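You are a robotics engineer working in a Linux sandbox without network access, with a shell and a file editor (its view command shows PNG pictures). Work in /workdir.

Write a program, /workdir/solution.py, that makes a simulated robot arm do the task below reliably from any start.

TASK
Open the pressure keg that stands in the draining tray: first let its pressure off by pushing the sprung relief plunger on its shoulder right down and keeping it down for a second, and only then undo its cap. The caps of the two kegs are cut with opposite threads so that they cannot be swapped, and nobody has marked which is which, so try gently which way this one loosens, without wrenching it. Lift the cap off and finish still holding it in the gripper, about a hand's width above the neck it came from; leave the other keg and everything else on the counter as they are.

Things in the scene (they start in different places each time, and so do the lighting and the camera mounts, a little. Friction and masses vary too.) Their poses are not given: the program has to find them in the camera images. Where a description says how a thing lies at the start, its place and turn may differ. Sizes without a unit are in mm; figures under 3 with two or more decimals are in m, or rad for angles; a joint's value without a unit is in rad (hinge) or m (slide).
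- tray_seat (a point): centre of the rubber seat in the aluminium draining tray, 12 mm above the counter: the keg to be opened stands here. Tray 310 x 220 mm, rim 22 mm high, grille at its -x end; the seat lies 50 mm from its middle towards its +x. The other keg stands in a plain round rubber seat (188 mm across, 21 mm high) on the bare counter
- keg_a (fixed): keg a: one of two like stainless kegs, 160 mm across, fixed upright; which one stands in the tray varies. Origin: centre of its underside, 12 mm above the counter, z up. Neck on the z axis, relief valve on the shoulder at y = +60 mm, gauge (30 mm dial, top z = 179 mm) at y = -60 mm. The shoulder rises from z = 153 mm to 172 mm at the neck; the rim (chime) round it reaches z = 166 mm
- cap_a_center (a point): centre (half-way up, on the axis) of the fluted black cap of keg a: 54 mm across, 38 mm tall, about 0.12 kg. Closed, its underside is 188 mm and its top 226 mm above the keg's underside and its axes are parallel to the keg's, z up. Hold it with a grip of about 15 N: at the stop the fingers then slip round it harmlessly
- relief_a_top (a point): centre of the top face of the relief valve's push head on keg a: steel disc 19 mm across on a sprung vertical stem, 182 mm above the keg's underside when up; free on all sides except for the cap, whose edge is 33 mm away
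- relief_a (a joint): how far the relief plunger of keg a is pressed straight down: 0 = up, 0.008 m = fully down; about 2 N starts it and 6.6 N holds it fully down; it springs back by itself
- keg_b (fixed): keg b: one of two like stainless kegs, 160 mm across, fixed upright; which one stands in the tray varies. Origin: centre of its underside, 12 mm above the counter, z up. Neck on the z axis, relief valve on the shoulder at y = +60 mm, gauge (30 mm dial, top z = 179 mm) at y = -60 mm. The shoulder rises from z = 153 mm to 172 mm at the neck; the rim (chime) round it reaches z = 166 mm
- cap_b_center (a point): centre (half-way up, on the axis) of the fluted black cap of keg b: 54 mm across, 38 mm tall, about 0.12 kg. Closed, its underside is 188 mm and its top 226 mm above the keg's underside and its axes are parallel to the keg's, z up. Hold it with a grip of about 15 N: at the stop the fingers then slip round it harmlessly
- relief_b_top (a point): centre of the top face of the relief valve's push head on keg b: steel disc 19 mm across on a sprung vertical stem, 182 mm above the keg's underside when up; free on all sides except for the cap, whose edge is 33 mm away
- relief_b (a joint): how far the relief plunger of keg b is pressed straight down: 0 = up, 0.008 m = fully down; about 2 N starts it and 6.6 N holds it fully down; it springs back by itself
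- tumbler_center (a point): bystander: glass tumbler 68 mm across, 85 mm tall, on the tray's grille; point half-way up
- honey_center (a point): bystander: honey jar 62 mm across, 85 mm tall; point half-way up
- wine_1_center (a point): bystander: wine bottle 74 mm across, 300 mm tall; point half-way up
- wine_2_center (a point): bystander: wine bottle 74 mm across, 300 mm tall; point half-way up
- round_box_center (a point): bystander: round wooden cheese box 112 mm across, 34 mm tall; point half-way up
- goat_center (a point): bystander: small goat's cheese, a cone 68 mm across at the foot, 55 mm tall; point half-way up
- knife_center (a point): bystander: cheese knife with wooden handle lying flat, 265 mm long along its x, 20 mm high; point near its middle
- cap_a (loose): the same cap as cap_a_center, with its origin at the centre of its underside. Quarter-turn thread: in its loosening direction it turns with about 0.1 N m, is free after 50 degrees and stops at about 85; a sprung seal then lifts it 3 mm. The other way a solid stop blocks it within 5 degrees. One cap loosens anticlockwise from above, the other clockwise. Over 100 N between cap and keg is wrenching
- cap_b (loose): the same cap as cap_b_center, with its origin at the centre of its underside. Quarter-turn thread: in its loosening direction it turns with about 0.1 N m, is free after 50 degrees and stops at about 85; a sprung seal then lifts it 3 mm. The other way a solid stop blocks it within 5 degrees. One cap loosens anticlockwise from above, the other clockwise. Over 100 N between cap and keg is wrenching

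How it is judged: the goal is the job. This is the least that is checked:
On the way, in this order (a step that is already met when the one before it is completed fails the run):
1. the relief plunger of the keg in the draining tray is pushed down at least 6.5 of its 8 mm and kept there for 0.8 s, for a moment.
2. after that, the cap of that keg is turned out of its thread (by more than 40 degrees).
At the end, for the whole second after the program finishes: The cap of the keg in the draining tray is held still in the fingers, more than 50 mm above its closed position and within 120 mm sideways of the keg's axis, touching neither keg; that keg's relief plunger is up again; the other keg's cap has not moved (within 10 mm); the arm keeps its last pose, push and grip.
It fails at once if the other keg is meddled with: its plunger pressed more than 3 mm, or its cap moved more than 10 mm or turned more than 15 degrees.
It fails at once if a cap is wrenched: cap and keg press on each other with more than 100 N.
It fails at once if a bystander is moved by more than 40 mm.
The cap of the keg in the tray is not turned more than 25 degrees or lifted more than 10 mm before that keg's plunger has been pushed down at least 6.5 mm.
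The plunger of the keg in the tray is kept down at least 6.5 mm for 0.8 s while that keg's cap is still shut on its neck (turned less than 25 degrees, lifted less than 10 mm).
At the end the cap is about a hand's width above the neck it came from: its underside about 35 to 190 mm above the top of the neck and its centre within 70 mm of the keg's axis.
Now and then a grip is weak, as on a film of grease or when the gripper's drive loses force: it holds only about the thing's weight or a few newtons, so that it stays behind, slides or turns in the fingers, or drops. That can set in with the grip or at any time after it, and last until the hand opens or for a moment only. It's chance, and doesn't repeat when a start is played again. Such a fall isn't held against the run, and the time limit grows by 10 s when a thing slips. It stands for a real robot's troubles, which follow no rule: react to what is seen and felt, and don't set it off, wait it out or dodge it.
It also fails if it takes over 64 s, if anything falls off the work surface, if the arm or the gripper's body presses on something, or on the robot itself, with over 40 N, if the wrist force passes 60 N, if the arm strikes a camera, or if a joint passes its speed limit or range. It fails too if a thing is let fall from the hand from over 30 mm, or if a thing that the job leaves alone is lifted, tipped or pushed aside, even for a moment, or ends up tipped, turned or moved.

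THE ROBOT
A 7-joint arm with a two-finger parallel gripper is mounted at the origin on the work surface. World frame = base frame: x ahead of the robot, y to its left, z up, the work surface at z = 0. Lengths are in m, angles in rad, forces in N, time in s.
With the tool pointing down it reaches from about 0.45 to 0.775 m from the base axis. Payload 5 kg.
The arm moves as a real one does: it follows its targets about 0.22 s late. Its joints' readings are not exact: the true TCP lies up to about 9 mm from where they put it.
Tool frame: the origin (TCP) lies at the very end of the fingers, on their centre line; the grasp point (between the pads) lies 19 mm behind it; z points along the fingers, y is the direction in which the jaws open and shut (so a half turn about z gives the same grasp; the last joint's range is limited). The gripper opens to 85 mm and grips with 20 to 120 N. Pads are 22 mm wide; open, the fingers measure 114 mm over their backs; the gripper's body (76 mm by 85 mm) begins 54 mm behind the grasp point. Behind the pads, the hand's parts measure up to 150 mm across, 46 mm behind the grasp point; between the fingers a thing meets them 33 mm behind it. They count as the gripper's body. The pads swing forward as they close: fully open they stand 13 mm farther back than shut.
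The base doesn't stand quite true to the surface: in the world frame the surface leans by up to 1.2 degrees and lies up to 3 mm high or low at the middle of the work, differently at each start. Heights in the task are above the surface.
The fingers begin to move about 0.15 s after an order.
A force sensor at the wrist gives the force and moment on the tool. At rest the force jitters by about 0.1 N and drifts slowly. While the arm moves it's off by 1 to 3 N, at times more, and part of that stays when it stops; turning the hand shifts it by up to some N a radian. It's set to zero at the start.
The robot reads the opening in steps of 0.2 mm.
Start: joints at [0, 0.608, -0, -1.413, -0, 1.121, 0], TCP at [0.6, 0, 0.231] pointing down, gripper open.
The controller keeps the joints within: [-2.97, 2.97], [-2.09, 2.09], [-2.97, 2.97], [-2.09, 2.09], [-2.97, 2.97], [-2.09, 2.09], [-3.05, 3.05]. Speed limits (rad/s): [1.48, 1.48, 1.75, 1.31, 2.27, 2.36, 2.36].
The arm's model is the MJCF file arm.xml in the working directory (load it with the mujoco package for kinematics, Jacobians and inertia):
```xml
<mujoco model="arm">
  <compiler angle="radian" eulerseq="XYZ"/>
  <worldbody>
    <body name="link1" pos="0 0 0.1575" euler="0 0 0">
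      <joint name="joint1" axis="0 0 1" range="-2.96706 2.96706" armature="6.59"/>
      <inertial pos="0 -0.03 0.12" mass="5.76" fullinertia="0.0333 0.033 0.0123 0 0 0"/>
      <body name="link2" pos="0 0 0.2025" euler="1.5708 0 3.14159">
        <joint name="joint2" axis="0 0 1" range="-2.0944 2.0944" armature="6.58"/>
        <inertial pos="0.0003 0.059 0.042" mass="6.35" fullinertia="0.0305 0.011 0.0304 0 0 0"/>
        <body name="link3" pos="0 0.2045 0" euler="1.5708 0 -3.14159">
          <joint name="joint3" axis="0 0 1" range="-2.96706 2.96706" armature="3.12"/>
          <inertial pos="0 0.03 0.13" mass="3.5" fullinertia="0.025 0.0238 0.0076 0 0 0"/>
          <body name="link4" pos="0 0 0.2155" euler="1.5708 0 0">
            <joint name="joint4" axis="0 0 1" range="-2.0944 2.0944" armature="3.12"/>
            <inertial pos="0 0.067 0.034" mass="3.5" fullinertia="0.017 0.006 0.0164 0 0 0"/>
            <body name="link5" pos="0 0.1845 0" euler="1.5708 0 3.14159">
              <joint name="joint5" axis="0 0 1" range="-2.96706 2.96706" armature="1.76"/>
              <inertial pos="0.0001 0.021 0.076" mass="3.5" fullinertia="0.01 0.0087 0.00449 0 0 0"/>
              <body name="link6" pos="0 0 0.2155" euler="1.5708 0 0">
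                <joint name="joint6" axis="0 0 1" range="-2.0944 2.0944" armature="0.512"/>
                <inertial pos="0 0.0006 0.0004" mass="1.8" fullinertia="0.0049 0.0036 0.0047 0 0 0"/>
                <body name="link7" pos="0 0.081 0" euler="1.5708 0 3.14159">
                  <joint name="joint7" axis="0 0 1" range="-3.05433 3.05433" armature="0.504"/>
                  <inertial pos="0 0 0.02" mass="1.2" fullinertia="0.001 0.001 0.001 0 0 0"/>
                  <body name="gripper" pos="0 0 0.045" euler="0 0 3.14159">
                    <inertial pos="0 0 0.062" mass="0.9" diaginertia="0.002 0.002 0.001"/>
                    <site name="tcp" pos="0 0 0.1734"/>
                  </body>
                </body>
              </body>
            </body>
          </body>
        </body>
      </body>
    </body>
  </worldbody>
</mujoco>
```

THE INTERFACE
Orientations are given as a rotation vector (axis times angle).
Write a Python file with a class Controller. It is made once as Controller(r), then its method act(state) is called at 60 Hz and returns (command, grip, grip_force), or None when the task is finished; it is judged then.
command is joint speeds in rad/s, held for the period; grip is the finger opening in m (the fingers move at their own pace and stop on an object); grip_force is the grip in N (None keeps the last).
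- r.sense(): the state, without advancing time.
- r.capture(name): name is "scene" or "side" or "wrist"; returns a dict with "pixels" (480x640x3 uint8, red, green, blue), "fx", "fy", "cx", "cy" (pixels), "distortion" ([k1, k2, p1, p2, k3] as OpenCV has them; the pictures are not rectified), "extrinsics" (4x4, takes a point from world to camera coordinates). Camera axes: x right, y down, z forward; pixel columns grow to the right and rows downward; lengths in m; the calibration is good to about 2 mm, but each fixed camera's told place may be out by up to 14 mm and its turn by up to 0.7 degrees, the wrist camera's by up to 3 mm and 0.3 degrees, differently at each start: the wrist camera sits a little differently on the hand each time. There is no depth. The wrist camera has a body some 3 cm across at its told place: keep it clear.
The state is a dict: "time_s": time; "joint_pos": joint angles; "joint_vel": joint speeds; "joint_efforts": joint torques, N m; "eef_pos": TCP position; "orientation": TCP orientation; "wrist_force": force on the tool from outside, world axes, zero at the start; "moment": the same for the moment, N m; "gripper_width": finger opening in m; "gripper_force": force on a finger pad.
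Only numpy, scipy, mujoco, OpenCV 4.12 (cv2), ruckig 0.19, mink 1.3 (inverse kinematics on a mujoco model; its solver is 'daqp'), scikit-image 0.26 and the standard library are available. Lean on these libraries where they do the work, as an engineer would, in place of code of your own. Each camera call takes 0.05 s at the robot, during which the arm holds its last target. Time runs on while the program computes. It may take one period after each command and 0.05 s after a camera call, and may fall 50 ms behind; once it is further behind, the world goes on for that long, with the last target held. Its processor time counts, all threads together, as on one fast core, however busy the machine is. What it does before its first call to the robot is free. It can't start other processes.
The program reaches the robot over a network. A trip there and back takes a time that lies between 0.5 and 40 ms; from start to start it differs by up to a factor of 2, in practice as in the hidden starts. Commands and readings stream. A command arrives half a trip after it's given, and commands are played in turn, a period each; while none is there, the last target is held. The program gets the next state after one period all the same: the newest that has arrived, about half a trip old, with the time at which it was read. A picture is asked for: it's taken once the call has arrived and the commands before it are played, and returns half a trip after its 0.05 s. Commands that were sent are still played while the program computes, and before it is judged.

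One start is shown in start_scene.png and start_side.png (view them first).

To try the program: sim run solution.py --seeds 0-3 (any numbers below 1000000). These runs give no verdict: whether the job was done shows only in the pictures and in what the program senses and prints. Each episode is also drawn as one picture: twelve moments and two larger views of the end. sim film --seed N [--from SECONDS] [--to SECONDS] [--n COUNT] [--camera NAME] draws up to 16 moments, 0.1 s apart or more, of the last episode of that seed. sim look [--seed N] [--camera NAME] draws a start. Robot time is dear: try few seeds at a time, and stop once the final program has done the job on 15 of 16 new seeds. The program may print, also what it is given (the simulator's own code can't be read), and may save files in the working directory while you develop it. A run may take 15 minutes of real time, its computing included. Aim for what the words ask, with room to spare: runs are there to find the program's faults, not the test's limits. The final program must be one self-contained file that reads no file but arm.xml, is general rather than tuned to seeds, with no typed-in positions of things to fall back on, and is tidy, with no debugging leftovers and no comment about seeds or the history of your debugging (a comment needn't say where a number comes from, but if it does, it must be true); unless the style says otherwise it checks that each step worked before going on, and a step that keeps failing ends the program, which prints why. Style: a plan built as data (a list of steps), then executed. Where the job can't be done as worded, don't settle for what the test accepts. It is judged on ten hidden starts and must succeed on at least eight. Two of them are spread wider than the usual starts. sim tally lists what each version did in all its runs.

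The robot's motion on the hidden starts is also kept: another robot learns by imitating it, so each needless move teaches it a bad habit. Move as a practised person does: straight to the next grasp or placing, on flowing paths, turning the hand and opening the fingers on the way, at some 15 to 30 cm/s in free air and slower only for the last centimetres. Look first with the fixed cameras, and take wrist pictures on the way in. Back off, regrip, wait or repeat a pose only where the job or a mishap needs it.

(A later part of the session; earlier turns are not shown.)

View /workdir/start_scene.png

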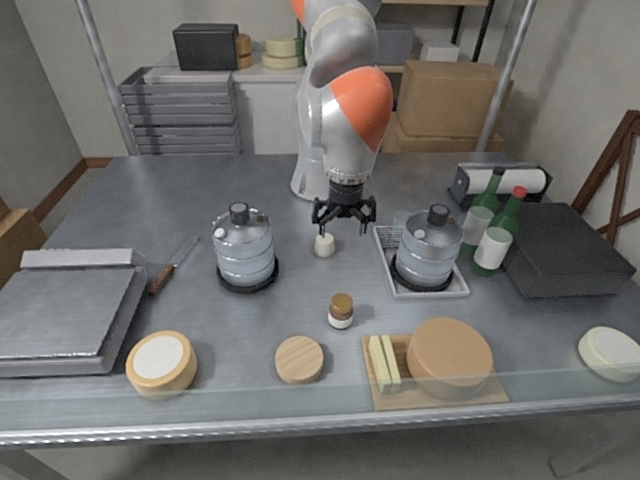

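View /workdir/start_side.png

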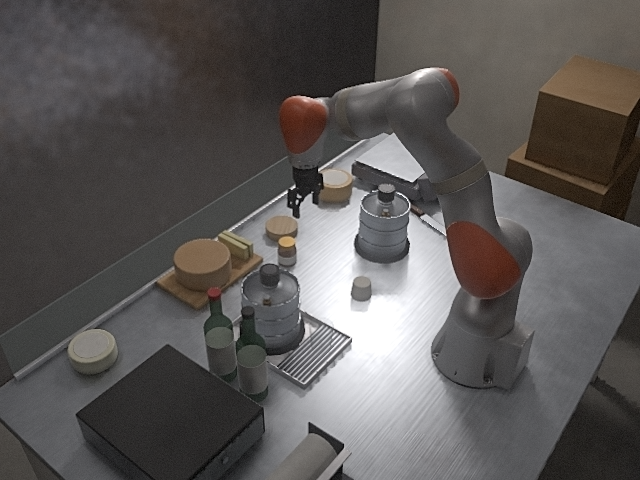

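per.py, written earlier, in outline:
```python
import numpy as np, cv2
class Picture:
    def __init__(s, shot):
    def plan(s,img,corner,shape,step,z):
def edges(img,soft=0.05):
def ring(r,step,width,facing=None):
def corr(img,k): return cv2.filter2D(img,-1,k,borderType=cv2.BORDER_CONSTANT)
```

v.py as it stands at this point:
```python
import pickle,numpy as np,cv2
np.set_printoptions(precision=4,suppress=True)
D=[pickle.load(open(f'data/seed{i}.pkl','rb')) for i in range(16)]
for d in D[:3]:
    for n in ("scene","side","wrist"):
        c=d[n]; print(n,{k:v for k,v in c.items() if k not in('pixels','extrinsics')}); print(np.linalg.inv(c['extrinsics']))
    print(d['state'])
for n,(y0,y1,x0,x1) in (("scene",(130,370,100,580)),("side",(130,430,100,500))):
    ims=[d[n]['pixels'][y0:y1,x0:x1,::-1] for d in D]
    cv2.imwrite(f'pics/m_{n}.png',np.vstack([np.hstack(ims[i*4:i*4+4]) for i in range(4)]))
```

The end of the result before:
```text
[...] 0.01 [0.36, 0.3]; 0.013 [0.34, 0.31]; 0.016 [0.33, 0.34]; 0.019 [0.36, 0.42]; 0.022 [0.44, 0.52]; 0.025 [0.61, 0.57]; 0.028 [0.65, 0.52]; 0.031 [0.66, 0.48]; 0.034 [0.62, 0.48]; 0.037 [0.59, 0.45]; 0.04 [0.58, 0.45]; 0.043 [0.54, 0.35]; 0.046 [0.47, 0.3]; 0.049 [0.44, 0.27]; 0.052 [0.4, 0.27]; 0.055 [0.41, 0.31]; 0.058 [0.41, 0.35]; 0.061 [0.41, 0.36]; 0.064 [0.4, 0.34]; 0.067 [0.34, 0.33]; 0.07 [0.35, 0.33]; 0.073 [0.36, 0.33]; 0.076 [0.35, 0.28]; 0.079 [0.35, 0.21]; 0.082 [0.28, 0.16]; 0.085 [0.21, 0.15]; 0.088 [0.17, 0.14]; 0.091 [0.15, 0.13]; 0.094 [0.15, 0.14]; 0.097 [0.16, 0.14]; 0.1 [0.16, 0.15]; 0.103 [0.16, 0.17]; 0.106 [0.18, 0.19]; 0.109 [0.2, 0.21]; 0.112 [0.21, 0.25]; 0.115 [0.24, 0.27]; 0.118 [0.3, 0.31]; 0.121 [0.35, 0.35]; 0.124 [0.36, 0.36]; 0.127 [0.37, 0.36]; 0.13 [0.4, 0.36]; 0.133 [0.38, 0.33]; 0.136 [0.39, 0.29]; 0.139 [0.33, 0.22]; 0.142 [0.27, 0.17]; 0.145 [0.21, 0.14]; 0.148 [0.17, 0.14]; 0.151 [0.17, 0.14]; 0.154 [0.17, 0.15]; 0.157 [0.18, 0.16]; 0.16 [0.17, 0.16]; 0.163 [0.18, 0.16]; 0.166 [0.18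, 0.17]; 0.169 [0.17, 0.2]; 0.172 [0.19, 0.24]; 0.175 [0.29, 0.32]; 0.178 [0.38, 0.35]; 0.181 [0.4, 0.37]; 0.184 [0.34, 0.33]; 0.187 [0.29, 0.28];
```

```bash
cd /workdir; cat > t2.py <<'E'
from per import *
import pickle,time,glob
from scipy import ndimage
N=len(glob.glob('data/seed*.pkl'))
D=[pickle.load(open(f'data/seed{i}.pkl','rb')) for i in range(N)]
step=.003; corner=np.array([.25,-.55]); shape=(230,367)
def kegmap(p):
    f=np.arctan2(p.eye[1],p.eye[0]-.6)
    return sum(k*ring_score(p.plan(p.grey,corner,shape,step,z),r,step,w,f if half else None) for z,r,w,half,k in((.021,.094,.004,1,.25),(.062,.081,.003,1,.125),(.128,.081,.003,1,.125),(.178,.079,.003,0,.25),(.238,.023,.003,0,.25)))
def kegs(P):
    M=[kegmap(p) for p in P]
    disc=cv2.getStructuringElement(cv2.MORPH_ELLIPSE,(25,25))
    T=sum(cv2.dilate(m,disc) for m in M)/2
    out=[]
    for k in range(3):
        a,b=np.unravel_index(T.argmax(),shape);seen=[]
        mask=cv2.circle(np.zeros(shape,'u1'),(int(b),int(a)),13,1,-1)
        for m in M:
            seen.append(corner+step*np.array(cv2.minMaxLoc(m,mask)[3][::-1]))
        out.append((T[a,b],seen)); cv2.circle(T,(int(b),int(a)),55,-1,-1)
    return out
def tray(p,xy):
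    st=.002;n=130
    c,s=edges(p.plan(p.grey,xy-n*st,(2*n+1,)*2,st,.02),.03)
    c=cv2.GaussianBlur(c,(0,0),2);s=cv2.GaussianBlur(s,(0,0),2)
    u=np.linspace(-.2,.1,30);v=np.linspace(-.1,.1,20)
    gx,gy=np.meshgrid(np.linspace(-.19,-.12,5),np.linspace(-.09,.09,8))
    pts=np.vstack([np.c_[u,0*u+.107],np.c_[u,0*u-.107],np.c_[0*v+.102,v],np.c_[0*v-.202,v],np.c_[gx.ravel(),gy.ravel()]])
    sg=np.r_[-np.ones(60),np.ones(80)]
    yaw=np.radians(np.arange(0,360,3))[:,None]
    X=pts[:,0]*np.cos(yaw)-pts[:,1]*np.sin(yaw);Y=pts[:,0]*np.sin(yaw)+pts[:,1]*np.cos(yaw)
    i=np.rint(X/st+n).astype(int);j=np.rint(Y/st+n).astype(int)
    sc=(sg*(c[i,j]*np.cos(2*yaw)+s[i,j]*np.sin(2*yaw)))
    # sides only count when both directions are present
    return sc.mean(1)
def valve(p,xy):
    st=.002;n=45
    rgb=p.rgb.astype('f4')
    br=(rgb[...,0]-rgb[...,2])/(rgb[...,0]+rgb[...,2]+30)
    im=cv2.GaussianBlur(p.plan(br,xy-n*st,(2*n+1,)*2,st,.176),(0,0),2.5)
    a=np.radians(np.arange(0,360,3))
    g=lambda r,a:ndimage.map_coordinates(im,[n+r/st*np.cos(a),n+r/st*np.sin(a)],order=1)
    return g(.06,a)-np.maximum(g(.06,a+.45),g(.06,a-.45))
for i,d in enumerate(D):
    t=time.process_time()
    P=[Picture(d[n]) for n in('scene','side')]
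    K=kegs(P);o=f'{i} '+str([round(float(k[0]),2) for k in K])
    for k in K[:2]:
        tr=[tray(p,xy) for p,xy in zip(P,k[1])];T=sum(tr)/2
        v=[valve(p,xy) for p,xy in zip(P,k[1])]
        o+=f' | {np.mean(k[1],0).round(3)} tray {T.max():.2f}@{T.argmax()*3} valve '+' '.join(f'{x.max():.2f}@{x.argmax()*3}' for x in v+[sum(v)])
    print(o,round(time.process_time()-t,2))
E
python t2.py
```

```text
0 [0.46, 0.43, 0.19] | [ 0.523 -0.222] tray 0.10@69 valve 0.13@120 0.12@120 0.25@120 | [0.524 0.14 ] tray 0.34@351 valve 0.08@114 0.18@111 0.25@111 0.14
1 [0.49, 0.47, 0.16] | [0.46  0.153] tray 0.06@84 valve 0.15@90 0.21@81 0.31@84 | [ 0.502 -0.349] tray 0.32@9 valve 0.16@60 0.15@63 0.31@60 0.1
2 [0.48, 0.47, 0.21] | [0.478 0.14 ] tray 0.35@354 valve 0.14@123 0.18@123 0.32@123 | [ 0.454 -0.264] tray 0.08@90 valve 0.14@81 0.15@78 0.29@81 0.1
3 [0.51, 0.49, 0.2] | [ 0.463 -0.135] tray 0.32@0 valve 0.13@84 0.16@84 0.29@84 | [0.55  0.254] tray 0.10@60 valve 0.16@69 0.16@66 0.31@69 0.1
4 [0.49, 0.41, 0.19] | [ 0.488 -0.231] tray 0.05@177 valve 0.12@84 0.14@75 0.23@78 | [0.558 0.236] tray 0.30@354 valve 0.06@120 0.17@123 0.23@120 0.1
5 [0.48, 0.46, 0.21] | [ 0.526 -0.306] tray 0.36@357 valve 0.16@84 0.13@81 0.29@81 | [0.434 0.305] tray 0.09@264 valve 0.15@75 0.19@78 0.33@78 0.11
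6 [0.53, 0.44, 0.18] | [ 0.582 -0.147] tray 0.05@273 valve 0.15@51 0.15@57 0.28@54 | [0.601 0.286] tray 0.30@357 valve 0.13@54 0.16@57 0.27@57 0.1
7 [0.49, 0.47, 0.21] | [0.499 0.215] tray 0.09@237 valve 0.00@150 0.20@135 0.20@135 | [ 0.582 -0.145] tray 0.32@354 valve 0.15@69 0.12@63 0.27@66 0.1
8 [0.47, 0.47, 0.18] | [ 0.536 -0.357] tray 0.08@96 valve 0.12@72 0.11@63 0.21@66 | [0.456 0.238] tray 0.32@6 valve 0.12@66 0.14@69 0.26@69 0.1
9 [0.51, 0.51, 0.18] | [0.59  0.244] tray 0.06@234 valve 0.19@57 0.15@60 0.33@57 | [ 0.63  -0.142] tray 0.33@6 valve 0.16@78 0.10@81 0.25@81 0.1
10 [0.49, 0.43, 0.25] | [0.534 0.299] tray 0.33@351 valve 0.16@72 0.14@69 0.30@72 | [ 0.457 -0.157] tray 0.08@45 valve 0.11@96 0.15@87 0.23@90 0.11
11 [0.47, 0.42, 0.18] | [ 0.422 -0.303] tray 0.08@81 valve 0.16@99 0.13@99 0.29@99 | [0.467 0.104] tray 0.32@351 valve 0.15@99 0.11@99 0.26@99 0.1
12 [0.5, 0.44, 0.17] | [ 0.608 -0.226] tray 0.38@354 valve 0.17@51 0.17@54 0.34@54 | [0.601 0.279] tray 0.06@279 valve 0.14@75 0.19@84 0.29@81 0.09
13 [0.49, 0.47, 0.22] | [0.421 0.37 ] tray 0.10@261 valve 0.12@81 0.17@84 0.28@84 | [ 0.511 -0.208] tray 0.34@357 valve 0.17@54 0.15@54 0.32@54 0.09
14 [0.48, 0.47, 0.22] | [ 0.506 -0.14 ] tray 0.36@6 valve 0.11@111 0.21@108 0.32@108 | [0.524 0.244] tray 0.08@54 valve 0.12@72 0.22@72 0.33@72 0.09
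15 [0.5, 0.49, 0.19] | [0.493 0.201] tray 0.35@351 valve 0.14@81 0.21@78 0.35@78 | [ 0.439 -0.307] tray 0.10@96 valve 0.14@87 0.18@84 0.32@84 0.1
```

```bash
cd /workdir; cat > solution.py <<'E'
"""Vent the keg that stands in the draining tray, then undo its cap and lift it off."""
import cv2
import mink
import mujoco
import numpy as np
import ruckig
from scipy import ndimage, optimize

cv2.setNumThreads(1)

DT = 1 / 60
JOINT_SPEED = np.array([1.48, 1.48, 1.75, 1.31, 2.27, 2.36, 2.36])

# The keg. Heights are above the counter.
SEAT_R, SEAT_Z = 0.094, 0.021
RIB_R, RIB_Z = 0.081, (0.062, 0.128)
CHIME_R, CHIME_Z = 0.079, 0.178
CAP_R, CAP_TOP_Z, CAP_MID_Z = 0.027, 0.238, 0.219
VALVE_OFFSET, VALVE_BODY_Z = 0.060, 0.176

def heading(angle):
    return np.stack([np.cos(angle), np.sin(angle)], -1)

def wrap(angle):
    return (angle + np.pi) % (2 * np.pi) - np.pi

class Failure(Exception):
    """The job cannot be carried on; the message says why."""

#VISION
class Picture:
    """A camera picture that can be resampled on level planes of the world."""

    def __init__(self, shot):
        self.rgb = shot["pixels"]
        self.view = np.array(shot["extrinsics"], float)[:3]
        self.distortion = np.array(shot["distortion"], float)
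        self.lens = np.array([[shot["fx"], 0, shot["cx"]], [0, shot["fy"], shot["cy"]], [0, 0, 1]])
        self.eye = -self.view[:, :3].T @ self.view[:, 3]
        self.grey = np.log(cv2.cvtColor(self.rgb, cv2.COLOR_RGB2GRAY).astype(np.float32) + 12)

    def brass(self):
        red, _, blue = cv2.split(self.rgb.astype(np.float32))
        return (red - blue) / (red + blue + 30)

    def plan(self, image, corner, shape, step, z):
        """The image seen from above on the plane at height z; rows run along x, columns along y."""
        grid = np.array([[0, step, corner[0]], [step, 0, corner[1]], [0, 0, z], [0, 0, 1]])
        maps = cv2.initUndistortRectifyMap(self.lens, self.distortion, np.linalg.inv(self.view @ grid),
                                           np.eye(3), shape[::-1], cv2.CV_32FC1)
        return cv2.remap(image, *maps, cv2.INTER_LINEAR, borderMode=cv2.BORDER_REPLICATE)

    def patch(self, image, centre, half, step, z):
        return self.plan(image, centre - half * step, (2 * half + 1,) * 2, step, z)


def edge_field(image, soft=0.03):
    """Cosine and sine of twice the gradient's direction, fading out where the image is flat."""
    gx = cv2.Sobel(image, cv2.CV_32F, 0, 1, scale=1 / 8)
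    gy = cv2.Sobel(image, cv2.CV_32F, 1, 0, scale=1 / 8)
    weight = 1 / (gx * gx + gy * gy + soft ** 2)
    return (gx * gx - gy * gy) * weight, 2 * gx * gy * weight


def circle_score(image, radius, width, facing=None):
    """How well the edges round each pixel follow a circle (only its half towards `facing`, if given)."""
    n = int(radius + 2 * width) + 1
    x, y = np.mgrid[-n:n + 1, -n:n + 1].astype(np.float32)
    angle = np.arctan2(y, x)
    ring = np.exp(-0.5 * ((np.hypot(x, y) - radius) / width) ** 2)
    if facing is not None:
        ring *= np.cos(angle - facing) > -0.1
    ring /= ring.sum()
    return sum(cv2.filter2D(edges, -1, ring * wave, borderType=cv2.BORDER_CONSTANT)
               for edges, wave in zip(edge_field(image), (np.cos(2 * angle), np.sin(2 * angle))))


def find_kegs(pictures):
    """The two kegs within reach, each as the place where every picture shows it."""
    corner, shape, step = np.array([0.25, -0.6]), (210, 400), 0.003
    circles = [(SEAT_R, SEAT_Z, True, 0.25), (RIB_R, RIB_Z[0], True, 0.125), (RIB_R, RIB_Z[1], True, 0.125),
               (CHIME_R, CHIME_Z, False, 0.25), (0.023, CAP_TOP_Z, False, 0.25)]
    scores = []
    for picture in pictures:
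        towards = picture.eye[:2] - (corner + step * np.array(shape) / 2)
        facing = np.arctan2(towards[1], towards[0])
        scores.append(sum(weight * circle_score(picture.plan(picture.grey, corner, shape, step, z),
                                                radius / step, 1.1, facing if near_half else None)
                          for radius, z, near_half, weight in circles))
    slack = 13  # cells by which a camera's calibration may displace a keg
    disc = cv2.getStructuringElement(cv2.MORPH_ELLIPSE, (2 * slack - 1,) * 2)
    agreed = np.mean([cv2.dilate(score, disc) for score in scores], 0)
    kegs = []
    for _ in range(2):
        _, best, _, cell = cv2.minMaxLoc(agreed)
        if best > 0.28:
            near = cv2.circle(np.zeros(shape, np.uint8), cell, slack, 1, -1)
            kegs.append([corner + step * np.array(cv2.minMaxLoc(score, near)[3][::-1]) for score in scores])
        cv2.circle(agreed, cell, int(2 * SEAT_R / step) - slack, -1, -1)
    return kegs


def tray_score(picture, seat):
    """For each turn of the tray about a seat, how well its rim and grille match the picture."""
    half, step = 130, 0.002
    cos2, sin2 = (cv2.GaussianBlur(edges, (0, 0), 2)
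                  for edges in edge_field(picture.patch(picture.grey, seat, half, step, 0.02)))
    sides = [(x, y, -1) for x in np.linspace(-0.2, 0.1, 30) for y in (-0.107, 0.107)]
    ends = [(x, y, 1) for x in (-0.202, 0.102) for y in np.linspace(-0.1, 0.1, 20)]
    grille = [(x, y, 1) for x in np.linspace(-0.19, -0.12, 5) for y in np.linspace(-0.09, 0.09, 8)]
    x, y, across = np.array(sides + ends + grille).T
    turn = np.radians(np.arange(0, 360, 3))[:, None]
    row = np.rint(half + (x * np.cos(turn) - y * np.sin(turn)) / step).astype(int)
    col = np.rint(half + (x * np.sin(turn) + y * np.cos(turn)) / step).astype(int)
    return np.mean(across * (cos2[row, col] * np.cos(2 * turn) + sin2[row, col] * np.sin(2 * turn)), 1)


BEARINGS = np.radians(np.arange(0, 360, 2))


def valve_score(picture, axis, rise=0.0):
    """For each bearing from the keg's axis, how much the brass valve body stands out there."""
    half, step = 45, 0.002
    brass = cv2.GaussianBlur(picture.patch(picture.brass(), axis, half, step, VALVE_BODY_Z + rise), (0, 0), 2.5)
    here, left, right = (ndimage.map_coordinates(brass, half + VALVE_OFFSET / step * heading(BEARINGS + aside).T, order=1)
                         for aside in (0, 0.45, -0.45))
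    return here - np.maximum(left, right)


def survey(pictures):
    """Axis and valve bearing of the keg in the tray, roughly, from the fixed cameras."""
    kegs = find_kegs(pictures)
    trays = [np.mean([tray_score(p, xy) for p, xy in zip(pictures, keg)], 0).max() for keg in kegs]
    if not kegs or max(trays) < 0.17:
        raise Failure("no keg standing in a tray is seen")
    keg = kegs[int(np.argmax(trays))]
    valve = sum(valve_score(p, xy) for p, xy in zip(pictures, keg))
    if valve.max() < 0.06:
        raise Failure("the keg's relief valve is not seen")
    return np.mean(keg, 0), BEARINGS[valve.argmax()]
#ENDVISION

class Hand:
    """The downward-pointing hand's target (x, y, z, yaw): smooth moves in, joint speeds out."""

    def __init__(self):
        self.model = mujoco.MjModel.from_xml_path("arm.xml")
        self.joints = mink.Configuration(self.model)
        self.reach = mink.FrameTask("tcp", "site", position_cost=1.0, orientation_cost=0.5)
        self.elbow_up = mink.PostureTask(self.model, cost=[0, 0, 0.1, 0, 0, 0, 0])
        self.elbow_up.set_target(np.zeros(7))
        self.limits = [mink.ConfigurationLimit(self.model, min_distance_from_limits=0.02),
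                       mink.VelocityLimit(self.model, {f"joint{i + 1}": 0.9 * v for i, v in enumerate(JOINT_SPEED)})]
        self.planner = ruckig.Ruckig(4, DT)
        self.move, self.next = ruckig.InputParameter(4), ruckig.OutputParameter(4)
        self.move.max_acceleration = [0.8, 0.8, 0.8, 6.0]
        self.move.max_jerk = [6.0, 6.0, 6.0, 45.0]
        self.move.synchronization = ruckig.Synchronization.Phase

    def start(self, state):
        self.joints.update(np.array(state["joint_pos"]))
        self.move.current_position = [*state["eef_pos"], yaw_of(state)]
        self.aim(self.pose)

    @property
    def pose(self):
        return np.array(self.move.current_position)

    def aim(self, goal, speed=0.25, spin=1.9):
        self.move.target_position = list(goal)
        self.move.max_velocity = [speed, speed, speed, spin]

    def step(self):
        self.planner.update(self.move, self.next)
        self.next.pass_to_input(self.move)
        *position, yaw = self.pose
        down = mink.SO3.from_rpy_radians(np.pi, 0, yaw)
        self.reach.set_target(mink.SE3.from_rotation_and_translation(down, np.array(position)))
        speeds = mink.solve_ik(self.joints, [self.reach, self.elbow_up], DT, "daqp", damping=1e-5, limits=self.limits)
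        self.joints.integrate_inplace(speeds, DT)
        return speeds

def yaw_of(state):
    turn = cv2.Rodrigues(np.array(state["orientation"], float))[0]
    return np.arctan2(turn[1, 0], turn[0, 0])
E
cp solution.py base.py
cat base.py > hover.py; cat >> hover.py <<'E'
import pickle
class Controller:
    def __init__(s,r):
        s.r=r; s.h=Hand(); s.grip=.085; s.log=[]; s.g=s.run()
    def act(s,st):
        s.st=st
        if next(s.g,'end')=='end': return None
        v=s.h.step(); s.log.append((st,s.h.pose))
        return v,s.grip,20
    def run(s):
        s.h.start(s.st)
        sh=[s.r.capture(n) for n in('scene','side')]
        axis,b=survey([Picture(x) for x in sh]); print(axis,np.degrees(b))
        yaw=wrap(b-np.pi); p=s.h.pose; s.grip=0
        goal=np.r_[axis+.06*heading(b),.29,yaw]
        s.h.aim([p[0],p[1],.3,0])
        while s.h.pose[2]<.245: yield
        s.h.aim(goal); shots=[]
        while abs(s.h.pose-goal).max()>.01: yield
        shots.append(s.r.capture('wrist'))
        for i in range(40): yield
        shots.append(s.r.capture('wrist'))
        s.h.aim(goal-[0,0,.03,0])
        for i in range(15): yield
        shots.append(s.r.capture('wrist'))
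        s.grip=.085
        for i in range(60): yield
        shots.append(s.r.capture('wrist'))
        n=int(sh[0]['pixels'].sum());print(n)
        pickle.dump(dict(shots=shots,axis=axis,b=b,log=s.log),open(f'data/h_{n}.pkl','wb'))
E
sim run hover.py --seeds 0-5
```

```text
seed 0: ran (4.94 s, 0.06 s of it while the program computed)
  peaks (forces smoothed over 0.04 s; joint_speed as a share of its limit): {'wrist_N': 1.79, 'joint_speed': 0.78}
  printed:
    [0.5245 0.1395] 112.0
    91567599
seed 1: ran (5.37 s, 0.06 s of it while the program computed)
  peaks (forces smoothed over 0.04 s; joint_speed as a share of its limit): {'wrist_N': 1.71, 'joint_speed': 0.55}
  printed:
    [ 0.502 -0.348] 59.99999999999999
    90822065
seed 2: ran (4.93 s, 0.06 s of it while the program computed)
  peaks (forces smoothed over 0.04 s; joint_speed as a share of its limit): {'wrist_N': 1.98, 'joint_speed': 0.71}
  printed:
    [0.478 0.138] 122.0
    96283249
seed 3: ran (5.08 s, 0.06 s of it while the program computed)
  peaks (forces smoothed over 0.04 s; joint_speed as a share of its limit): {'wrist_N': 1.22, 'joint_speed': 0.74}
  printed:
    [ 0.463  -0.1335] 82.0
    102089317
seed 4: ran (5.32 s, 0.05 s of it while the program computed)
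  peaks (forces smoothed over 0.04 s; joint_speed as a share of its limit): {'wrist_N': 1.73, 'joint_speed': 0.52}
  printed:
    [0.5575 0.2355] 119.99999999999999
    91291389
seed 5: ran (5.13 s, 0.05 s of it while the program computed)
  peaks (forces smoothed over 0.04 s; joint_speed as a share of its limit): {'wrist_N': 1.73, 'joint_speed': 0.53}
  printed:
    [ 0.526  -0.3045] 82.0
    93597729
seed 0 drawn, picture: /workdir/pics/film_22_0.png
seed 1 drawn, picture: /workdir/pics/film_22_1.png
seed 2 drawn, picture: /workdir/pics/film_22_2.png
seed 3 drawn, picture: /workdir/pics/film_22_3.png
seed 4 drawn, picture: /workdir/pics/film_22_4.png
seed 5 drawn, picture: /workdir/pics/film_22_5.png
6 run
```

```bash
cd /workdir; i=0; for h in 91567599 90822065 96283249 102089317 91291389 93597729; do mv data/h_$h.pkl data/hov$i.pkl; i=$((i+1)); done
python - <<'E'
import pickle,numpy as np,cv2
H=[pickle.load(open(f'data/hov{i}.pkl','rb')) for i in range(6)]
im=[h['shots'][0]['pixels'][...,::-1] for h in H]
im+=[H[0]['shots'][k]['pixels'][...,::-1] for k in (1,2,3)]
cv2.imwrite('pics/a.png',np.vstack([np.hstack(im[i*3:i*3+3]) for i in range(3)]))
np.set_printoptions(precision=4,suppress=True,linewidth=200)
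for st,p in H[0]['log'][::6]: print(round(st['time_s'],2),p,st['eef_pos'],st['wrist_force'].round(2),st['moment'].round(3),round(st['gripper_width'],4),round(st['gripper_force'],1))
E
```

View /workdir/pics/a.png

```text
0.0 [ 0.6     0.      0.2313 -0.    ] [0.6    0.     0.2313] [0. 0. 0.] [-0.002 -0.001 -0.003] 0.0853 0.0
0.26 [ 0.6     0.      0.2329 -0.    ] [0.6    0.     0.2313] [-0.02  0.12 -0.  ] [-0.005  0.002 -0.001] 0.0853 0.0
0.36 [ 0.6     0.      0.2409 -0.    ] [ 0.6    -0.      0.2317] [-0.22  0.22 -0.24] [-0.001 -0.     0.   ] 0.0798 0.0
0.46 [ 0.5997  0.0003  0.2564 -0.0022] [0.5999 0.     0.2346] [ 0.05  0.02 -0.97] [-0.018  0.018 -0.001] 0.0663 0.0
0.56 [ 0.5955  0.0046  0.2748 -0.0344] [0.5999 0.0001 0.2425] [-0.41  0.75 -2.05] [-0.009 -0.009 -0.002] 0.0517 0.0
0.66 [ 0.5861  0.0166  0.2903 -0.124 ] [0.5987 0.0013 0.2555] [ 0.24 -0.3  -0.49] [-0.047 -0.044  0.007] 0.0361 0.0
0.76 [ 0.576   0.0364  0.2984 -0.2548] [0.5944 0.0065 0.271 ] [-1.86 -2.9   1.75] [-0.074 -0.034  0.004] 0.0201 0.0
0.86 [ 0.5659  0.0609  0.2994 -0.3922] [0.5871 0.0179 0.2844] [ 1.2  -3.26  0.99] [-0.079 -0.021 -0.005] 0.0046 0.0
0.96 [ 0.5557  0.0859  0.2981 -0.5295] [0.5783 0.0356 0.2929] [-1.29 -2.33  0.62] [-0.047 -0.006  0.004] 0.0 0.0
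1.06 [ 0.5456  0.1109  0.2968 -0.6669] [0.5688 0.0574 0.2964] [0.08 0.9  0.58] [-0.02  -0.011  0.001] 0.0 0.0
1.16 [ 0.5354  0.1359  0.2955 -0.8042] [0.5589 0.0811 0.2971] [1.15 0.22 0.03] [-0.014 -0.007  0.002] 0.0 0.0
1.26 [ 0.5253  0.1603  0.2941 -0.9416] [0.5489 0.1055 0.2966] [-0.64 -0.08 -0.25] [-0.003 -0.015 -0.006] 0.0 0.0
1.36 [ 0.5152  0.1796  0.2928 -1.0708] [0.5388 0.1302 0.2956] [ 0.45  3.06 -1.66] [-0.    -0.013 -0.003] 0.0 0.0
1.46 [ 0.506   0.1911  0.2915 -1.1564] [0.5286 0.1532 0.2944] [ 0.49  0.23 -1.05] [ 0.046 -0.022 -0.007] 0.0 0.0
1.61 [ 0.5022  0.1949  0.2902 -1.1852] [0.514  0.1789 0.2925] [-0.29  3.03  0.93] [ 0.071  0.024 -0.015] 0.0 0.0
1.71 [ 0.502   0.1951  0.29   -1.1868] [0.5078 0.1877 0.2915] [ 0.57  0.8  -0.29] [ 0.042  0.02  -0.018] 0.0 0.0
1.81 [ 0.502   0.1951  0.29   -1.1868] [0.5046 0.192  0.2907] [-0.07  0.35 -0.69] [ 0.02  -0.    -0.006] 0.0 0.0
1.91 [ 0.502   0.1951  0.29   -1.1868] [0.503  0.1939 0.2903] [ 0.63 -0.52 -0.11] [ 0.003 -0.009 -0.004] 0.0 0.0
2.01 [ 0.502   0.1951  0.29   -1.1868] [0.5024 0.1946 0.2901] [ 0.72 -0.5  -0.12] [ 0.001 -0.018 -0.002] 0.0 0.0
2.11 [ 0.502   0.1951  0.29   -1.1868] [0.5022 0.1949 0.29  ] [ 0.44 -0.42 -0.18] [-0.014 -0.021 -0.003] 0.0 0.0
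2.21 [ 0.502   0.1951  0.29   -1.1868] [0.5021 0.195  0.29  ] [ 0.21 -0.38 -0.14] [-0.01  -0.008 -0.   ] 0.0 0.0
2.36 [ 0.502   0.1951  0.2894 -1.1868] [0.502  0.1951 0.29  ] [ 0.48 -0.27 -0.33] [-0.01  -0.019 -0.005] 0.0 0.0
2.46 [ 0.502   0.1951  0.2841 -1.1868] [0.502  0.1951 0.2899] [ 0.57 -0.41 -0.03] [-0.009 -0.005 -0.009] 0.0 0.0
2.61 [ 0.502   0.1951  0.2737 -1.1868] [0.5021 0.1951 0.286 ] [ 0.52 -0.72 -0.03] [-0.005 -0.029 -0.017] 0.0 0.0
2.71 [ 0.502   0.1951  0.264  -1.1868] [0.5021 0.1951 0.2809] [ 0.34 -0.03 -0.09] [-0.012 -0.013 -0.006] 0.0 0.0
2.81 [ 0.502   0.1951  0.2602 -1.1868] [0.5021 0.1952 0.2739] [ 0.82 -0.52 -0.27] [-0.018 -0.015 -0.004] 0.0084 0.0
2.91 [ 0.502   0.1951  0.26   -1.1868] [0.5021 0.1951 0.2671] [ 0.91 -0.9  -0.77] [-0.009 -0.02  -0.005] 0.0234 0.0
3.01 [ 0.502   0.1951  0.26   -1.1868] [0.502  0.1951 0.2631] [-0.1  -1.17 -0.3 ] [-0.007 -0.023 -0.005] 0.0382 0.0
3.11 [ 0.502   0.1951  0.26   -1.1868] [0.502  0.1951 0.2613] [ 0.97 -0.05 -0.26] [-0.012 -0.021  0.001] 0.0532 0.0
3.21 [ 0.502   0.1951  0.26   -1.1868] [0.502  0.1951 0.2605] [ 0.48 -0.71 -0.28] [-0.021 -0.019 -0.002] 0.0676 0.0
3.31 [ 0.502   0.1951  0.26   -1.1868] [0.502  0.1951 0.2602] [ 0.69 -0.63 -0.16] [-0.03  -0.022  0.001] 0.0811 0.0
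3.41 [ 0.502   0.1951  0.26   -1.1868] [0.502  0.1951 0.2601] [ 0.37 -0.66 -0.01] [-0.013 -0.023 -0.008] 0.0849 0.0
3.51 [ 0.502   0.1951  0.26   -1.1868] [0.502  0.1951 0.26  ] [ 0.56 -0.48 -0.12] [-0.013 -0.019 -0.007] 0.0849 0.0
```

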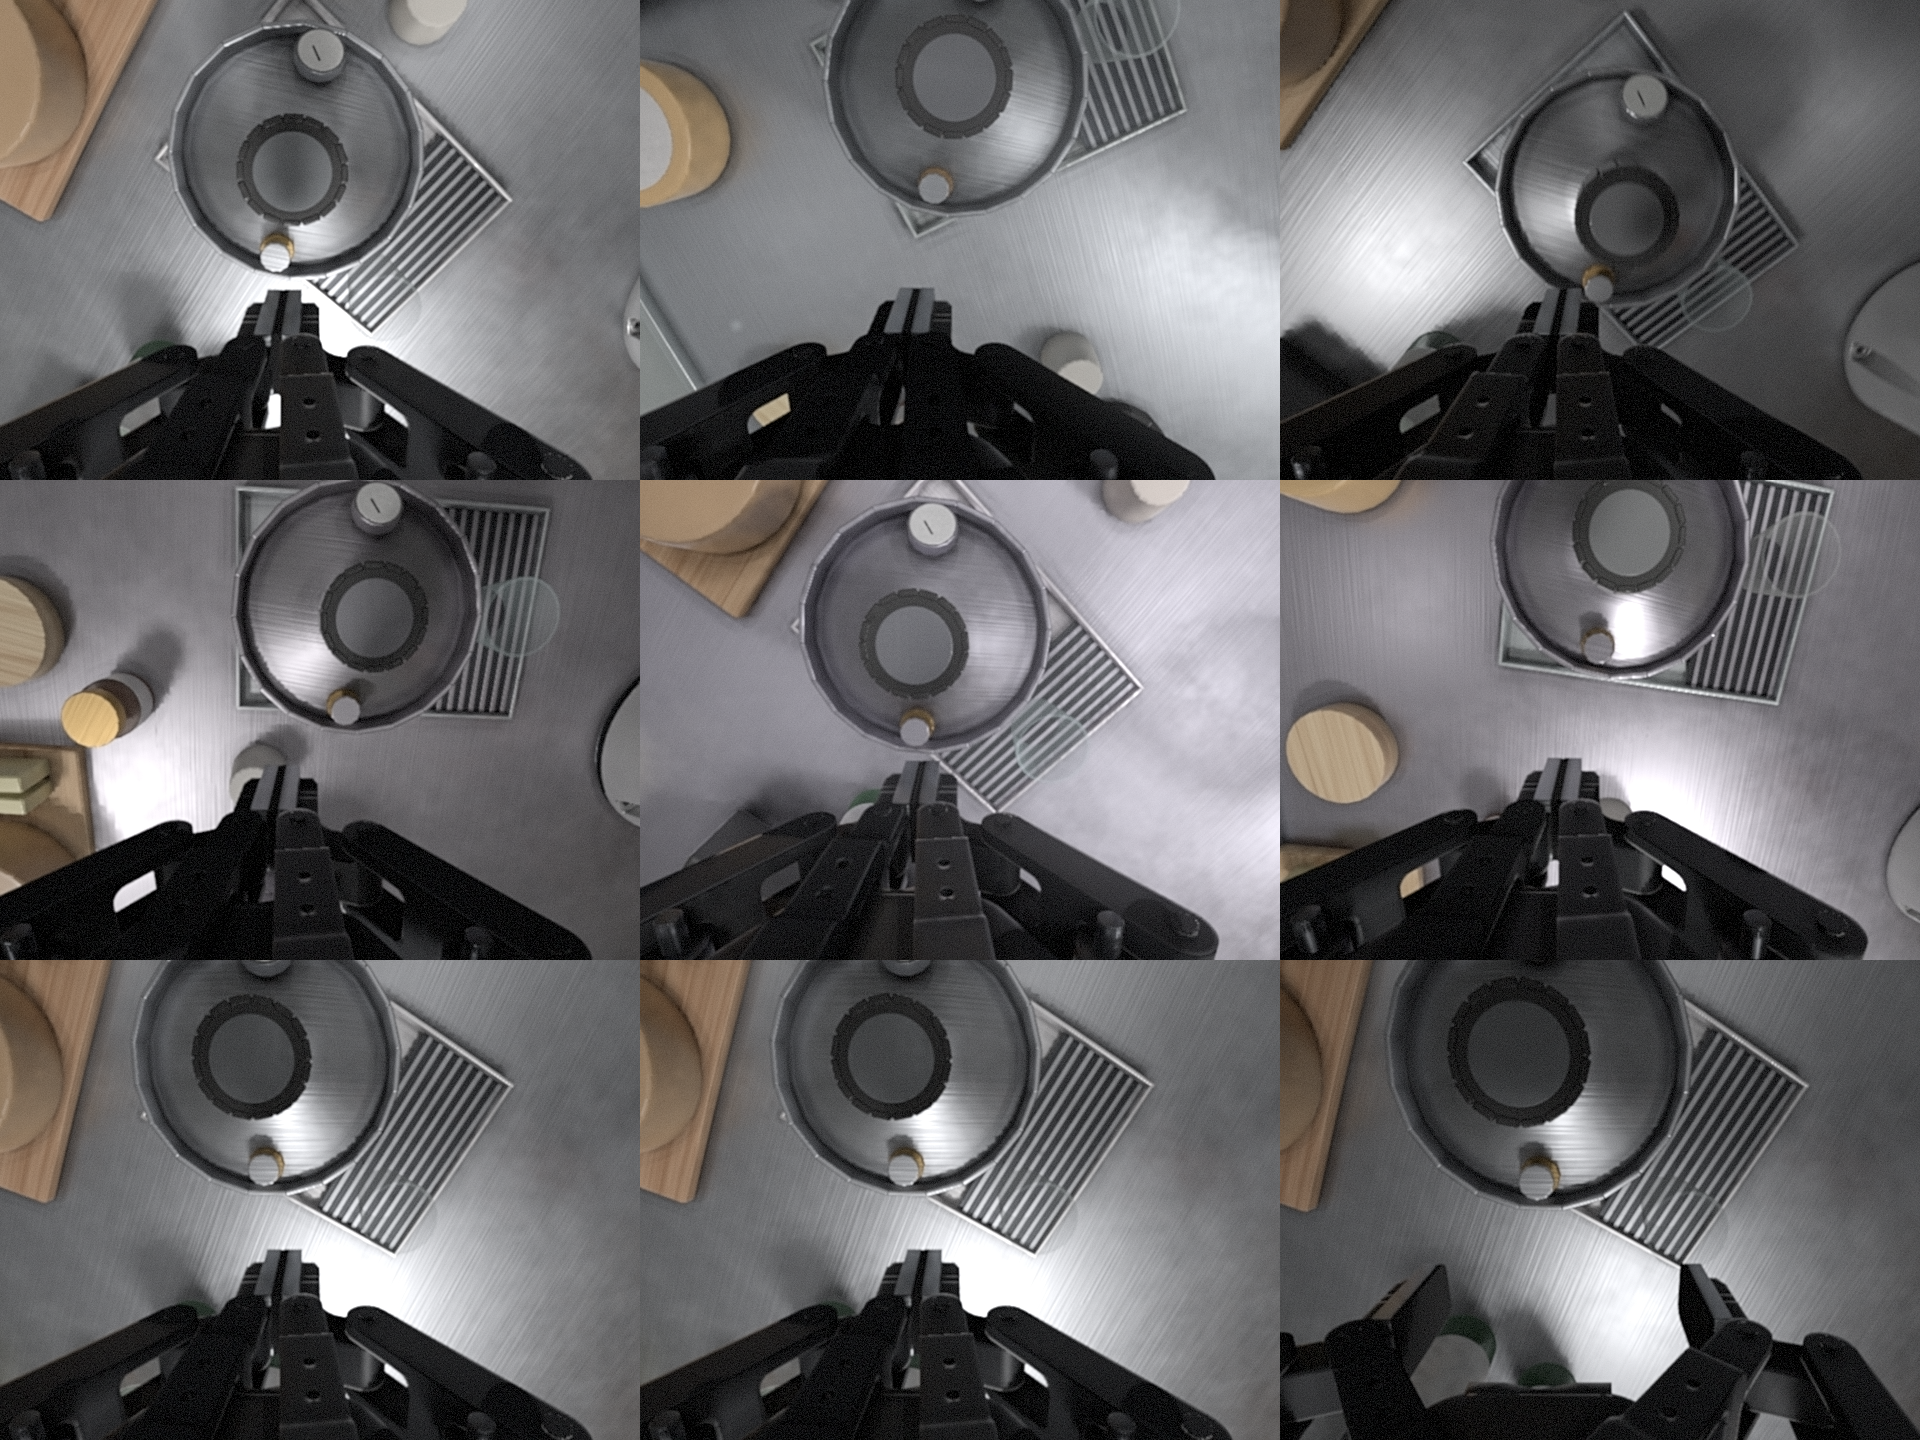

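```bash
cd /workdir; cat > t3.py <<'E'
from base import *
import pickle,time,glob
np.set_printoptions(precision=1,suppress=True,linewidth=200)
H=[pickle.load(open(f'data/hov{i}.pkl','rb')) for i in range(6)]
ims=[]
for h in H:
  row=[]
  for sh in h['shots']:
    p=Picture(sh);t=time.process_time()
    st=.001;n=90
    im=p.patch(p.grey,h['axis'],n,st,CAP_TOP_Z)
    S=circle_score(im,20,1.2)+circle_score(im,26.5,1.2)
    _,b,_,c=cv2.minMaxLoc(S);ax=h['axis']+st*(np.array(c[::-1])-n)
    v=valve_score(p,ax);be=BEARINGS[v.argmax()]
    g=ax+.06*heading(be)
    im2=p.patch(p.grey,g,50,.0005,.194);im3=p.patch(p.brass(),g,50,.0005,.194)
    S2=circle_score(im2,19,1.2);S3=circle_score(im3,19,1.2)
    _,b2,_,c2=cv2.minMaxLoc(S2);q=g+.0005*(np.array(c2[::-1])-50)
    # radial profiles
    def prof(z,cen,R):
        a=np.linspace(0,6.28,90);im=p.patch(p.grey,cen,200,.0005,z)
        P=np.array([np.median(ndimage.map_coordinates(im,200+r/.5*heading(a).T,order=1)) for r in R]);G=np.gradient(P)
        return R[G.argmin()],R[G.argmax()]
    print(ax*1e3,round(b,2),np.degrees(be).round(),v.max().round(2),q*1e3,round(b2,2),round(float(S3[c2[1],c2[0]]),2),'d',np.linalg.norm(q-ax)*1e3,prof(.238,ax,np.arange(15,32,.1)),prof(.178,ax,np.arange(70,88,.25)),p.eye*1e3)
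    o=cv2.resize(p.patch(p.rgb,g,50,.0005,.194)[...,::-1],None,fx=2,fy=2);cv2.circle(o,(2*c2[0],2*c2[1]),38,(0,0,255),1)
    row.append(o);row.append(cv2.resize(p.patch(p.rgb,ax,80,.0005,.238)[...,::-1],(202,202)))
  ims.append(np.hstack(row));print()
cv2.imwrite('pics/a.png',np.vstack(ims))
E
python t3.py | sed 's/np.float64//g'
```

View /workdir/pics/a.png

```text
[546.5 126.5] 1.14 110.0 0.08 [525.5 186.4] 0.79 0.12 d 63.46410094951016 ((20.299999999999983), (27.899999999999956)) ((73.0), (80.5)) [548.8  99.7 435.7]
[549.5 126.5] 1.05 116.0 0.07 [527.2 185.9] 0.7 0.13 d 63.47468723907738 ((20.19999999999998), (27.899999999999956)) ((73.25), (80.75)) [515.4 124.3 432.2]
[548.5 125.5] 1.07 114.0 0.07 [527.6 185.8] 0.7 0.17 d 63.832676678581194 ((20.299999999999983), (27.599999999999955)) ((73.25), (81.5)) [515.3 124.4 430.8]
[548.5 126.5] 0.97 114.0 0.08 [527.1 186.3] 0.72 0.16 d 63.52717594131092 ((20.49999999999998), (28.299999999999955)) ((73.75), (82.0)) [515.3 124.4 402.2]

[ 502. -352.] 1.04 66.0 0.04 [ 533.9 -299.2] 0.75 0.19 d 61.70139438403309 ((19.69999999999998), (27.999999999999954)) ((72.0), (79.25)) [ 506.9 -331.5  434.5]
[ 503. -351.] 1.1 64.0 0.06 [ 534.3 -299.6] 0.81 0.19 d 60.20493729075464 ((19.799999999999983), (27.599999999999955)) ((70.75), (78.75)) [ 484.5 -350.   432.2]
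[ 503. -352.] 1.14 64.0 0.07 [ 534.3 -299.6] 0.8 0.19 d 61.06136061159789 ((19.69999999999998), (27.399999999999956)) ((70.25), (78.75)) [ 484.5 -350.1  430.9]
[ 503. -351.] 1.11 64.0 0.08 [ 534.3 -299.1] 0.78 0.2 d 60.632599457401206 ((19.69999999999998), (27.799999999999955)) ((70.0), (78.5)) [ 484.4 -350.1  402.2]

[466. 126.] 1.18 114.0 0.11 [437.1 180.3] 0.69 0.15 d 61.52499540676437 ((19.399999999999984), (27.499999999999957)) ((74.75), (77.0)) [508.9 100.3 435.9]
[467. 126.] 1.16 112.0 0.05 [438.  179.6] 0.68 0.19 d 60.95833837768534 ((19.69999999999998), (27.199999999999957)) ((73.0), (77.0)) [471.7 121.5 432.2]
[467. 126.] 1.13 112.0 0.06 [438.  179.6] 0.68 0.2 d 60.95833837768534 ((19.399999999999984), (27.299999999999955)) ((72.25), (77.0)) [471.6 121.5 430.8]
[467. 126.] 1.09 114.0 0.07 [438.1 180.3] 0.7 0.18 d 61.52499540676437 ((19.599999999999984), (27.499999999999957)) ((73.25), (77.0)) [471.6 121.5 402.2]

[ 455.  -127.5] 1.19 78.0 0.07 [461.  -66.8] 0.73 0.17 d 60.98224582071622 ((19.799999999999983), (27.09999999999996)) ((73.0), (79.5)) [ 482.6 -132.5  435.3]
[ 455.  -127.5] 1.29 78.0 0.05 [461.  -66.8] 0.76 0.13 d 60.98224582071622 ((19.099999999999987), (26.899999999999956)) ((72.75), (79.25)) [ 447.6 -142.   432.2]
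[ 455.  -127.5] 1.29 78.0 0.05 [461.  -66.8] 0.76 0.13 d 60.98224582071622 ((19.099999999999987), (26.69999999999996)) ((72.0), (79.0)) [ 447.5 -142.   430.8]
[ 455.  -127.5] 1.12 80.0 0.06 [460.9 -66.9] 0.76 0.16 d 60.87688707220545 ((19.299999999999983), (27.09999999999996)) ((72.0), (75.0)) [ 447.5 -142.   402.2]

[576.5 226.5] 1.24 128.0 0.08 [544.1 277.3] 0.81 0.21 d 60.25784031840973 ((19.499999999999986), (27.199999999999957)) ((70.5), (77.75)) [571.  196.3 434.5]
[576.5 225.5] 1.2 130.0 0.07 [543.9 277.5] 0.77 0.22 d 61.32491271963907 ((19.499999999999986), (27.199999999999957)) ((71.25), (78.25)) [550.5 219.2 432.2]
[576.5 225.5] 1.2 128.0 0.07 [544.1 277.3] 0.77 0.22 d 61.10293454713752 ((19.599999999999984), (27.299999999999955)) ((71.25), (78.5)) [550.5 219.3 430.9]
[576.5 226.5] 1.14 130.0 0.08 [543.9 277.5] 0.7 0.24 d 60.479910605895185 ((19.599999999999984), (27.599999999999955)) ((83.25), (77.75)) [550.5 219.3 402.2]

[ 526.  -319.5] 1.01 72.0 0.02 [ 535.5 -260.4] 0.63 0.16 d 59.82904988369689 ((18.999999999999986), (26.799999999999958)) ((79.5), (77.5)) [ 538.  -287.4  435. ]
[ 526.  -320.5] 1.16 86.0 0.04 [ 535.2 -261.1] 0.6 0.19 d 60.060386622389345 ((19.199999999999985), (26.799999999999958)) ((70.0), (77.0)) [ 510.6 -312.9  432.2]
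[ 526.  -320.5] 1.14 88.0 0.05 [ 535.1 -261. ] 0.6 0.18 d 60.154817991653466 ((19.199999999999985), (26.59999999999996)) ((70.0), (77.0)) [ 510.5 -313.   430.9]
[ 526.  -320.5] 1.1 86.0 0.06 [ 535.2 -260.6] 0.59 0.2 d 60.55455296050392 ((19.099999999999987), (26.899999999999956)) ((79.75), (77.5)) [ 510.5 -313.   402.2]
```

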